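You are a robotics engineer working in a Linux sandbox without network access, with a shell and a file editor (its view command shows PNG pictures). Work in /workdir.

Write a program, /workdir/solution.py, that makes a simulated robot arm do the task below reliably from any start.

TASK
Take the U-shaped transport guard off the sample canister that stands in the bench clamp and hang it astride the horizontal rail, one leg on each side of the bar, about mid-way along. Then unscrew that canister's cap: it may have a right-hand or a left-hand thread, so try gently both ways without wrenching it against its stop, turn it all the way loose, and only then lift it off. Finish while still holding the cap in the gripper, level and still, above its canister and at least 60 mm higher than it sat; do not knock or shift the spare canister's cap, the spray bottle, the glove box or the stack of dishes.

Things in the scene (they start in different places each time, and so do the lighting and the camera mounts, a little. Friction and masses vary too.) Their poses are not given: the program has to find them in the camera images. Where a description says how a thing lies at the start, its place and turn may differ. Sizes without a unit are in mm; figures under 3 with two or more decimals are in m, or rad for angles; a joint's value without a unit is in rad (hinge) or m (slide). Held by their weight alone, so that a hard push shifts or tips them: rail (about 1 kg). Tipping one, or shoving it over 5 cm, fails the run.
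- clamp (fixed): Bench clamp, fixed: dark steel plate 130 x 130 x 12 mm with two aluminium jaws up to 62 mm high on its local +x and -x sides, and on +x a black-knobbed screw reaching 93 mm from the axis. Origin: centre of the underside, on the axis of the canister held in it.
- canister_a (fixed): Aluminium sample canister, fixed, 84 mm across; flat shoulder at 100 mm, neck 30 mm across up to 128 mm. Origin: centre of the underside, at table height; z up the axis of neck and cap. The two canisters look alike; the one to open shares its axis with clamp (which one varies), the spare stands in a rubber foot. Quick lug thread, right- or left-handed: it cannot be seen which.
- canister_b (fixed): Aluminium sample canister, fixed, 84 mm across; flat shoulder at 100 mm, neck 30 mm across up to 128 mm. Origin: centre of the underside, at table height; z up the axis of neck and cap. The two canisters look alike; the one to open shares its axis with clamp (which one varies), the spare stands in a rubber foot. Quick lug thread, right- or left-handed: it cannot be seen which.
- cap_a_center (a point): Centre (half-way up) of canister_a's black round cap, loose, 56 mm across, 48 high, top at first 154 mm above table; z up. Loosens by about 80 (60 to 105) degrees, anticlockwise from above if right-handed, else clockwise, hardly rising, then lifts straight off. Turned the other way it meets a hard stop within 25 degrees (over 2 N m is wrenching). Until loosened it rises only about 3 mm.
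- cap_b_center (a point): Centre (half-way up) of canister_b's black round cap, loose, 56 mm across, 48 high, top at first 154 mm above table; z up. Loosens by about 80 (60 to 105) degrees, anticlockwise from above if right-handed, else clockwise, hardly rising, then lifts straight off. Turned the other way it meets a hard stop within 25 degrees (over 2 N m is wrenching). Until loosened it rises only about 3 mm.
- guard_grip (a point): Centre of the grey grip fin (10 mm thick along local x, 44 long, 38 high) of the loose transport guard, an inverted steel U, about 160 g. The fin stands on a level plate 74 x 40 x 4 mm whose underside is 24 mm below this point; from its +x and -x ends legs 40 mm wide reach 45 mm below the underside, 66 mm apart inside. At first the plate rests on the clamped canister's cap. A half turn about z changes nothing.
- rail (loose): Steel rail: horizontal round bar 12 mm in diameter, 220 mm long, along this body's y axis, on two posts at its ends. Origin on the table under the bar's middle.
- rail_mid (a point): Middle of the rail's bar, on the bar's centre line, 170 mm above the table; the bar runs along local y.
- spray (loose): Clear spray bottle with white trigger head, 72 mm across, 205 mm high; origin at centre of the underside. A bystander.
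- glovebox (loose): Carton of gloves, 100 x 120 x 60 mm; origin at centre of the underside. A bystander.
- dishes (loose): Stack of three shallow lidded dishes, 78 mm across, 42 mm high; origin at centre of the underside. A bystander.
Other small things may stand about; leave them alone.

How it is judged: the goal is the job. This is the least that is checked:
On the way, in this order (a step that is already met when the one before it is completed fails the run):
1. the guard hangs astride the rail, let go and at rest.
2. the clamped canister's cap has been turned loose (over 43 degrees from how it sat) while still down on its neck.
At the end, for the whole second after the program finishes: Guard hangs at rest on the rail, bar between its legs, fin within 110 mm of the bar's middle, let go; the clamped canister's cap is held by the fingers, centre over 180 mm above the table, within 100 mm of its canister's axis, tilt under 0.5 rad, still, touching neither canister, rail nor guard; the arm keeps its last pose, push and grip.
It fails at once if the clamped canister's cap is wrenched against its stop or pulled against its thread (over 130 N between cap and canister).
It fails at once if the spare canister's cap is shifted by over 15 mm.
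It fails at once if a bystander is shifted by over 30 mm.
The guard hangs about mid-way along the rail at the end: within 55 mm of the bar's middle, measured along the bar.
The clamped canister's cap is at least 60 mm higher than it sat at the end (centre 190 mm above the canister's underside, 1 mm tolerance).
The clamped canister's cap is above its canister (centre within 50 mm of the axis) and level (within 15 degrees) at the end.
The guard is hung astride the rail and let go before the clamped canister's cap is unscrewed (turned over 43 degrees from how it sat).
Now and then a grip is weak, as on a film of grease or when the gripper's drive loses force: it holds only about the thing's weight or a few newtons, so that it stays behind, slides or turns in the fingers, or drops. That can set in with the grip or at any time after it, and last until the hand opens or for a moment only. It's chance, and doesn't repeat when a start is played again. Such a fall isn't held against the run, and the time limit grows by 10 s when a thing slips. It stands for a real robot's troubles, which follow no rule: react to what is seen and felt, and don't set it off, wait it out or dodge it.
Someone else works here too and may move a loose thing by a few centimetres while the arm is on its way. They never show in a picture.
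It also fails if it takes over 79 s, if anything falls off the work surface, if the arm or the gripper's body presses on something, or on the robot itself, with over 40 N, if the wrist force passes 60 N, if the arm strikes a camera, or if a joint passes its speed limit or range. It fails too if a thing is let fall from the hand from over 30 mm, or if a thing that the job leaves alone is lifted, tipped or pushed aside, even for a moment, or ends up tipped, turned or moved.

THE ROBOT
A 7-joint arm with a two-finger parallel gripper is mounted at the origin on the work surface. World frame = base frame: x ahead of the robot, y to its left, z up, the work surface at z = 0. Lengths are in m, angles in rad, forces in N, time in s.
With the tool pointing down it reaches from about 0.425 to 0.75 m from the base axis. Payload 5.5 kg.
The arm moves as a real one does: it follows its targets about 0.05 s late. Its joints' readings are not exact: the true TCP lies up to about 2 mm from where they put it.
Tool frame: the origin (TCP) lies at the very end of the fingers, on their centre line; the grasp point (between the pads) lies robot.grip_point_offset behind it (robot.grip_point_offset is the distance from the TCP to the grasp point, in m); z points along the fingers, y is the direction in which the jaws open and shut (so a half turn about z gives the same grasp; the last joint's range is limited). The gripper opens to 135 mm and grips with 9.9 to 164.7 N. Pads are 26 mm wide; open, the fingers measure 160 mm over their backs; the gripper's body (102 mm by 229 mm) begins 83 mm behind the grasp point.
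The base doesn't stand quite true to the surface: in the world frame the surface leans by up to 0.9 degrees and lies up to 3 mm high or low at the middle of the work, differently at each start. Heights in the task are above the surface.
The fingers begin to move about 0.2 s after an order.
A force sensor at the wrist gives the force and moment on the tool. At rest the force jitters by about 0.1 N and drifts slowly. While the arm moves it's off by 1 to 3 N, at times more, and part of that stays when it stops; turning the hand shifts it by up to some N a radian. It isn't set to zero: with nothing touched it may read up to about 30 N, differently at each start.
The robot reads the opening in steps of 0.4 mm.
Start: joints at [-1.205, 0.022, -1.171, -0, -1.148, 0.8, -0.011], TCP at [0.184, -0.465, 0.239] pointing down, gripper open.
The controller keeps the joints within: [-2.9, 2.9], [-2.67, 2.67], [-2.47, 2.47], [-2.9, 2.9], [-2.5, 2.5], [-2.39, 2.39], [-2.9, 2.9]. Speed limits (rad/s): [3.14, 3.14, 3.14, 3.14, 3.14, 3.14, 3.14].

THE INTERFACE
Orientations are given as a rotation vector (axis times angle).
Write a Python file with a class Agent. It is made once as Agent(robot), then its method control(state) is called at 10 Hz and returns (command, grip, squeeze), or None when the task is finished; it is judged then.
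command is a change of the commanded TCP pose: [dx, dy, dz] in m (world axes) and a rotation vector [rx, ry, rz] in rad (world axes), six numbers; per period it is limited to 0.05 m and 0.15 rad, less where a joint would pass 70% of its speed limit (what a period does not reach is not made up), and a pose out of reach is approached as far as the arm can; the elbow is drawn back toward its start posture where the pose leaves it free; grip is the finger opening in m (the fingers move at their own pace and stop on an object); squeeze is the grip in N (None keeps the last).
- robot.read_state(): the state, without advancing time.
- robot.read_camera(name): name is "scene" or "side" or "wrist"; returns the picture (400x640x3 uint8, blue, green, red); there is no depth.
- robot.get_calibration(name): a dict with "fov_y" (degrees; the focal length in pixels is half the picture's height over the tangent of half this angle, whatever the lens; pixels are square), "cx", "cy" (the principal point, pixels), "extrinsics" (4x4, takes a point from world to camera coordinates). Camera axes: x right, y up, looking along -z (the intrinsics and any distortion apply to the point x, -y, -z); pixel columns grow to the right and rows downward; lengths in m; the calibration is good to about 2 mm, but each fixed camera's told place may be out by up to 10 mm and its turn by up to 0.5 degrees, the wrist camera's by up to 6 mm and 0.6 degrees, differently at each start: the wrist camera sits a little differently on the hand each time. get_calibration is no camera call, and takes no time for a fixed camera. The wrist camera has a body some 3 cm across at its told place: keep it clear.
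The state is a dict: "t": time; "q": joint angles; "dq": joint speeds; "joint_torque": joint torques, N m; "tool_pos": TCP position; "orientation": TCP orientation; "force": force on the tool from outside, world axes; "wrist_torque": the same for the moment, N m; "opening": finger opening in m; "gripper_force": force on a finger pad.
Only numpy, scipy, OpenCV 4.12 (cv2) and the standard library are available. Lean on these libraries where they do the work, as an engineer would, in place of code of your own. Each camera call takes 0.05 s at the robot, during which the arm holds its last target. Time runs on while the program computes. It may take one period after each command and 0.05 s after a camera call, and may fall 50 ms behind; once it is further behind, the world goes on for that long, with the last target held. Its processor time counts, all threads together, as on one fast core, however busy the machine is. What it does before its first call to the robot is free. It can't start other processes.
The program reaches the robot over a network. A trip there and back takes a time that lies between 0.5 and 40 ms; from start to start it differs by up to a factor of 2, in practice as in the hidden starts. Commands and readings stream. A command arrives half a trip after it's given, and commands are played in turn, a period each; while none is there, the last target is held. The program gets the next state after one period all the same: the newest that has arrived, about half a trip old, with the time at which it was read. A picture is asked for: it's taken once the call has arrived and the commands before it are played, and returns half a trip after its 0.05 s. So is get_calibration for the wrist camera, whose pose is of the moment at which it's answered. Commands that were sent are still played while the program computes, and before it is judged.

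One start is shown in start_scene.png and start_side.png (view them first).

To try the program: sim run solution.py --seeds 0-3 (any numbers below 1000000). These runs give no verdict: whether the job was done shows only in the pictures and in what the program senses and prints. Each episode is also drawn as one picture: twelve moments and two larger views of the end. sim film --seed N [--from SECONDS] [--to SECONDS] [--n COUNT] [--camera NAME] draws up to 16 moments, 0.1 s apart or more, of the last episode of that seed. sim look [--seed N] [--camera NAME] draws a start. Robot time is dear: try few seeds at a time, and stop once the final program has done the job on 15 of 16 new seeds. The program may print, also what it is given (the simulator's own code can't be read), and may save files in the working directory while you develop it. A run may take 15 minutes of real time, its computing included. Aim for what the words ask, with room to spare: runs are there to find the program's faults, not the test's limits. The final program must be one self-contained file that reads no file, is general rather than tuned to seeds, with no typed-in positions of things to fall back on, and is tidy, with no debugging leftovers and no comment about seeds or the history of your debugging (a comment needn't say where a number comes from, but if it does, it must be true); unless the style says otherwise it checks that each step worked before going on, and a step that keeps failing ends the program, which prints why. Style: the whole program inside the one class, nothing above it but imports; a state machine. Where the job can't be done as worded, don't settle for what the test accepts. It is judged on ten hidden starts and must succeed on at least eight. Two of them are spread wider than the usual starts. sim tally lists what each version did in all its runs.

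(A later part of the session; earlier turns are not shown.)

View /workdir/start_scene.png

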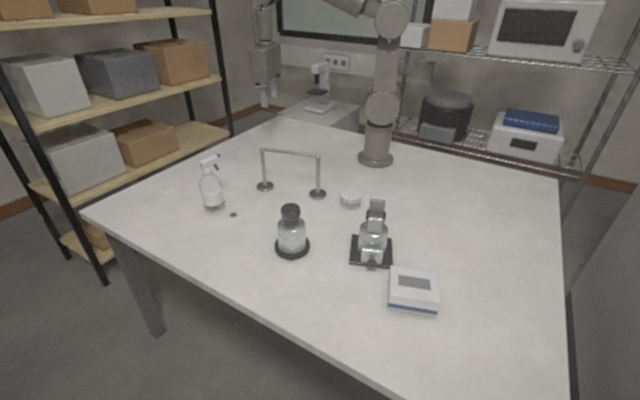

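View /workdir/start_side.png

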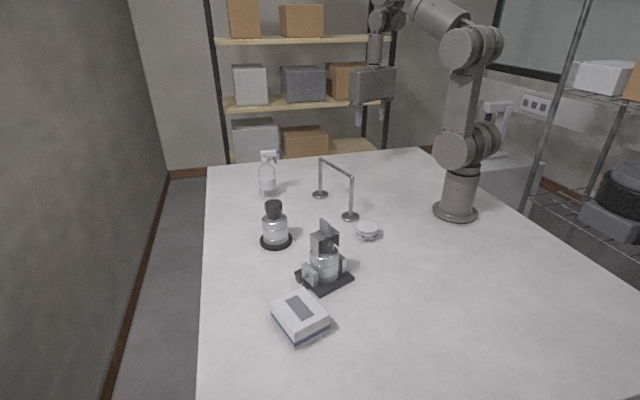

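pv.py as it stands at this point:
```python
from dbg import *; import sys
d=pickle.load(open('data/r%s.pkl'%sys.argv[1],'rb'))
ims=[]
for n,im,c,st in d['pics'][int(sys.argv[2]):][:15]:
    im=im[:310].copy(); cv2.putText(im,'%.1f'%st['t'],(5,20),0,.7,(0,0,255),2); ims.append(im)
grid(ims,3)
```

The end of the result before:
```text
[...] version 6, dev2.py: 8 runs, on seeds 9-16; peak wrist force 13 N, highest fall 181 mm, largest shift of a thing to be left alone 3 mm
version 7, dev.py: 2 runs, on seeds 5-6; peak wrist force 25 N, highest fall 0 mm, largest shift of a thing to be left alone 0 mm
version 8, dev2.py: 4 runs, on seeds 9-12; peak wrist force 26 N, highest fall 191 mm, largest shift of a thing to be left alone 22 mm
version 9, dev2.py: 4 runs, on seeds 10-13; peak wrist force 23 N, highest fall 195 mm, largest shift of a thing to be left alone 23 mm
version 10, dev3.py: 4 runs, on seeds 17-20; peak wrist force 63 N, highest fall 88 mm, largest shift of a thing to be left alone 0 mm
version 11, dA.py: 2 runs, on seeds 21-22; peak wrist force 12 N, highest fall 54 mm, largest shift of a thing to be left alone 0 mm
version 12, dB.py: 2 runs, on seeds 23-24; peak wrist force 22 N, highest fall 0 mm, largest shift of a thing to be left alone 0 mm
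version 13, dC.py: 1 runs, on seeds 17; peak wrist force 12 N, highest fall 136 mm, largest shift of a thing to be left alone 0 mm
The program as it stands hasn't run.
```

View /workdir/pics/film_48_21.png

```bash
cd /workdir && python3 pv.py 32628 6 && cp m.png m2.png && python3 pv.py 51527 6; sed -n 714,762p solution.py
```

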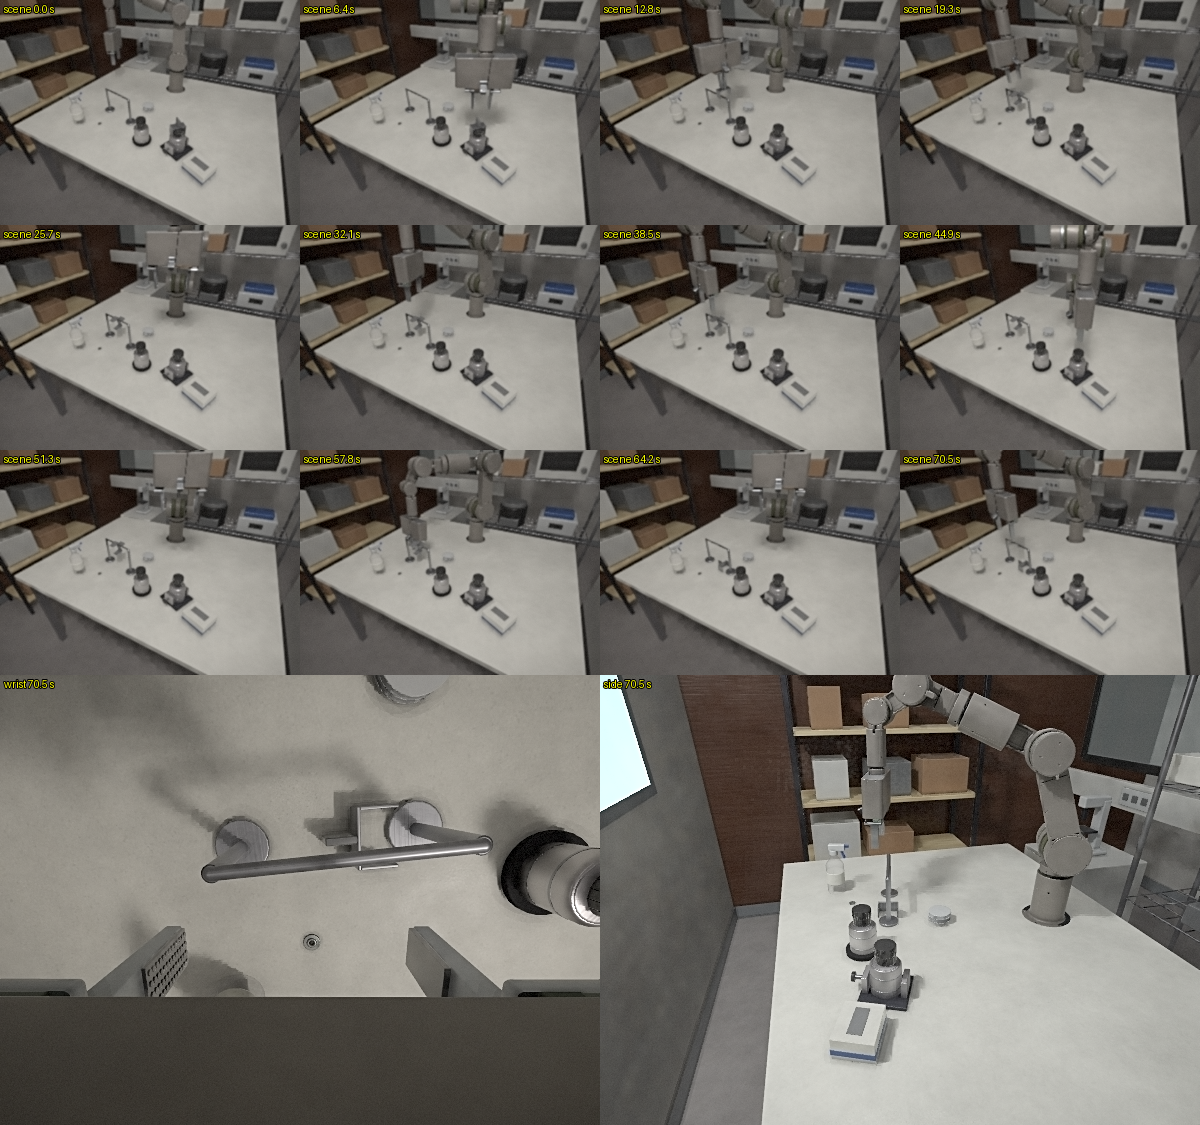

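```text
    def spot_blue(self, views, height, combine):
        """Where the views show blue at a height: the spray's head and the glove box's stripe are blue."""
        grid, _ = self.plan_gradient([], height)
        votes = []
        for view in views:
            blue = np.float32(view.picture[..., 0] > 1.25 * view.picture[..., 2] + 12)
            uv = np.float32(self.project(view.hand @ self.mount, grid))
            near = cv2.GaussianBlur(cv2.remap(blue, uv, None, cv2.INTER_LINEAR), (0, 0), 4)
            votes.append(np.where(cv2.remap(view.clear, uv, None, cv2.INTER_NEAREST), near, np.nan))
        centres = cv2.connectedComponentsWithStats(np.uint8(combine.reduce(votes) > 0.03))[3][1:]
        return grid[0, 0, :2] + centres * self.CELL

    def plan(self, view, grid):
        """A view's log brightness on a grid, and which cells it sees."""
        uv = np.float32(self.project(view.hand @ self.mount, grid))
        return (cv2.remap(np.log(view.grey), uv, None, cv2.INTER_LINEAR),
                cv2.remap(view.clear, uv, None, cv2.INTER_NEAREST))

    def plan_gradient(self, views, height, contrast=0.3):
        """A level grid over the work area and each view's saturated gradient on it, as complex numbers."""
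        x, y = np.meshgrid(np.arange(0.2, 0.9, self.CELL), np.arange(-0.62, 0.62, self.CELL))
        grid = np.dstack([x, y, np.full_like(x, height)])
        fields = []
        for view in views:
            plan, seen = self.plan(view, grid)
            g = cv2.Sobel(plan, -1, 1, 0) + 1j * cv2.Sobel(plan, -1, 0, 1)
            fields.append(g * seen / np.sqrt(np.abs(g) ** 2 + contrast ** 2))
        return grid, np.array(fields)

    def correlate(self, field, points, normals):
        size = int(np.abs(points).max() / self.CELL) + 2
        kernel = np.zeros((2 * size + 1,) * 2, np.complex64)
        cells = np.rint(np.array([points.imag, points.real]) / self.CELL).astype(int) + size
        np.add.at(kernel, tuple(cells), normals / len(points))
        return sum(cv2.filter2D(np.float32(part(field)), -1, np.float32(part(kernel)), borderType=cv2.BORDER_CONSTANT)
                   for part in (np.real, np.imag))

    # ---------------------------------------------------------------- matching models to pictures

    def search(self, views, solid, poses, shifts, others=()):
        """The score and pose, among all poses moved by all shifts, whose edges best match the pictures."""
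        found = []
        for pose in poses:
            score, count = np.zeros(len(shifts)), 0
            for view in views:
                points, uv, along = self.trace(view, solid, pose, others)
                camera, world = view.hand @ self.mount, self.apply(pose, points)
                rate = np.array([self.project(camera, world + 1e-3 * e) - uv for e in np.eye(3)]) * 1e3
                u, v = np.rint(uv + np.tensordot(shifts, rate, 1)).astype(int).transpose(2, 0, 1)
```

View /workdir/m.png

View /workdir/m2.png

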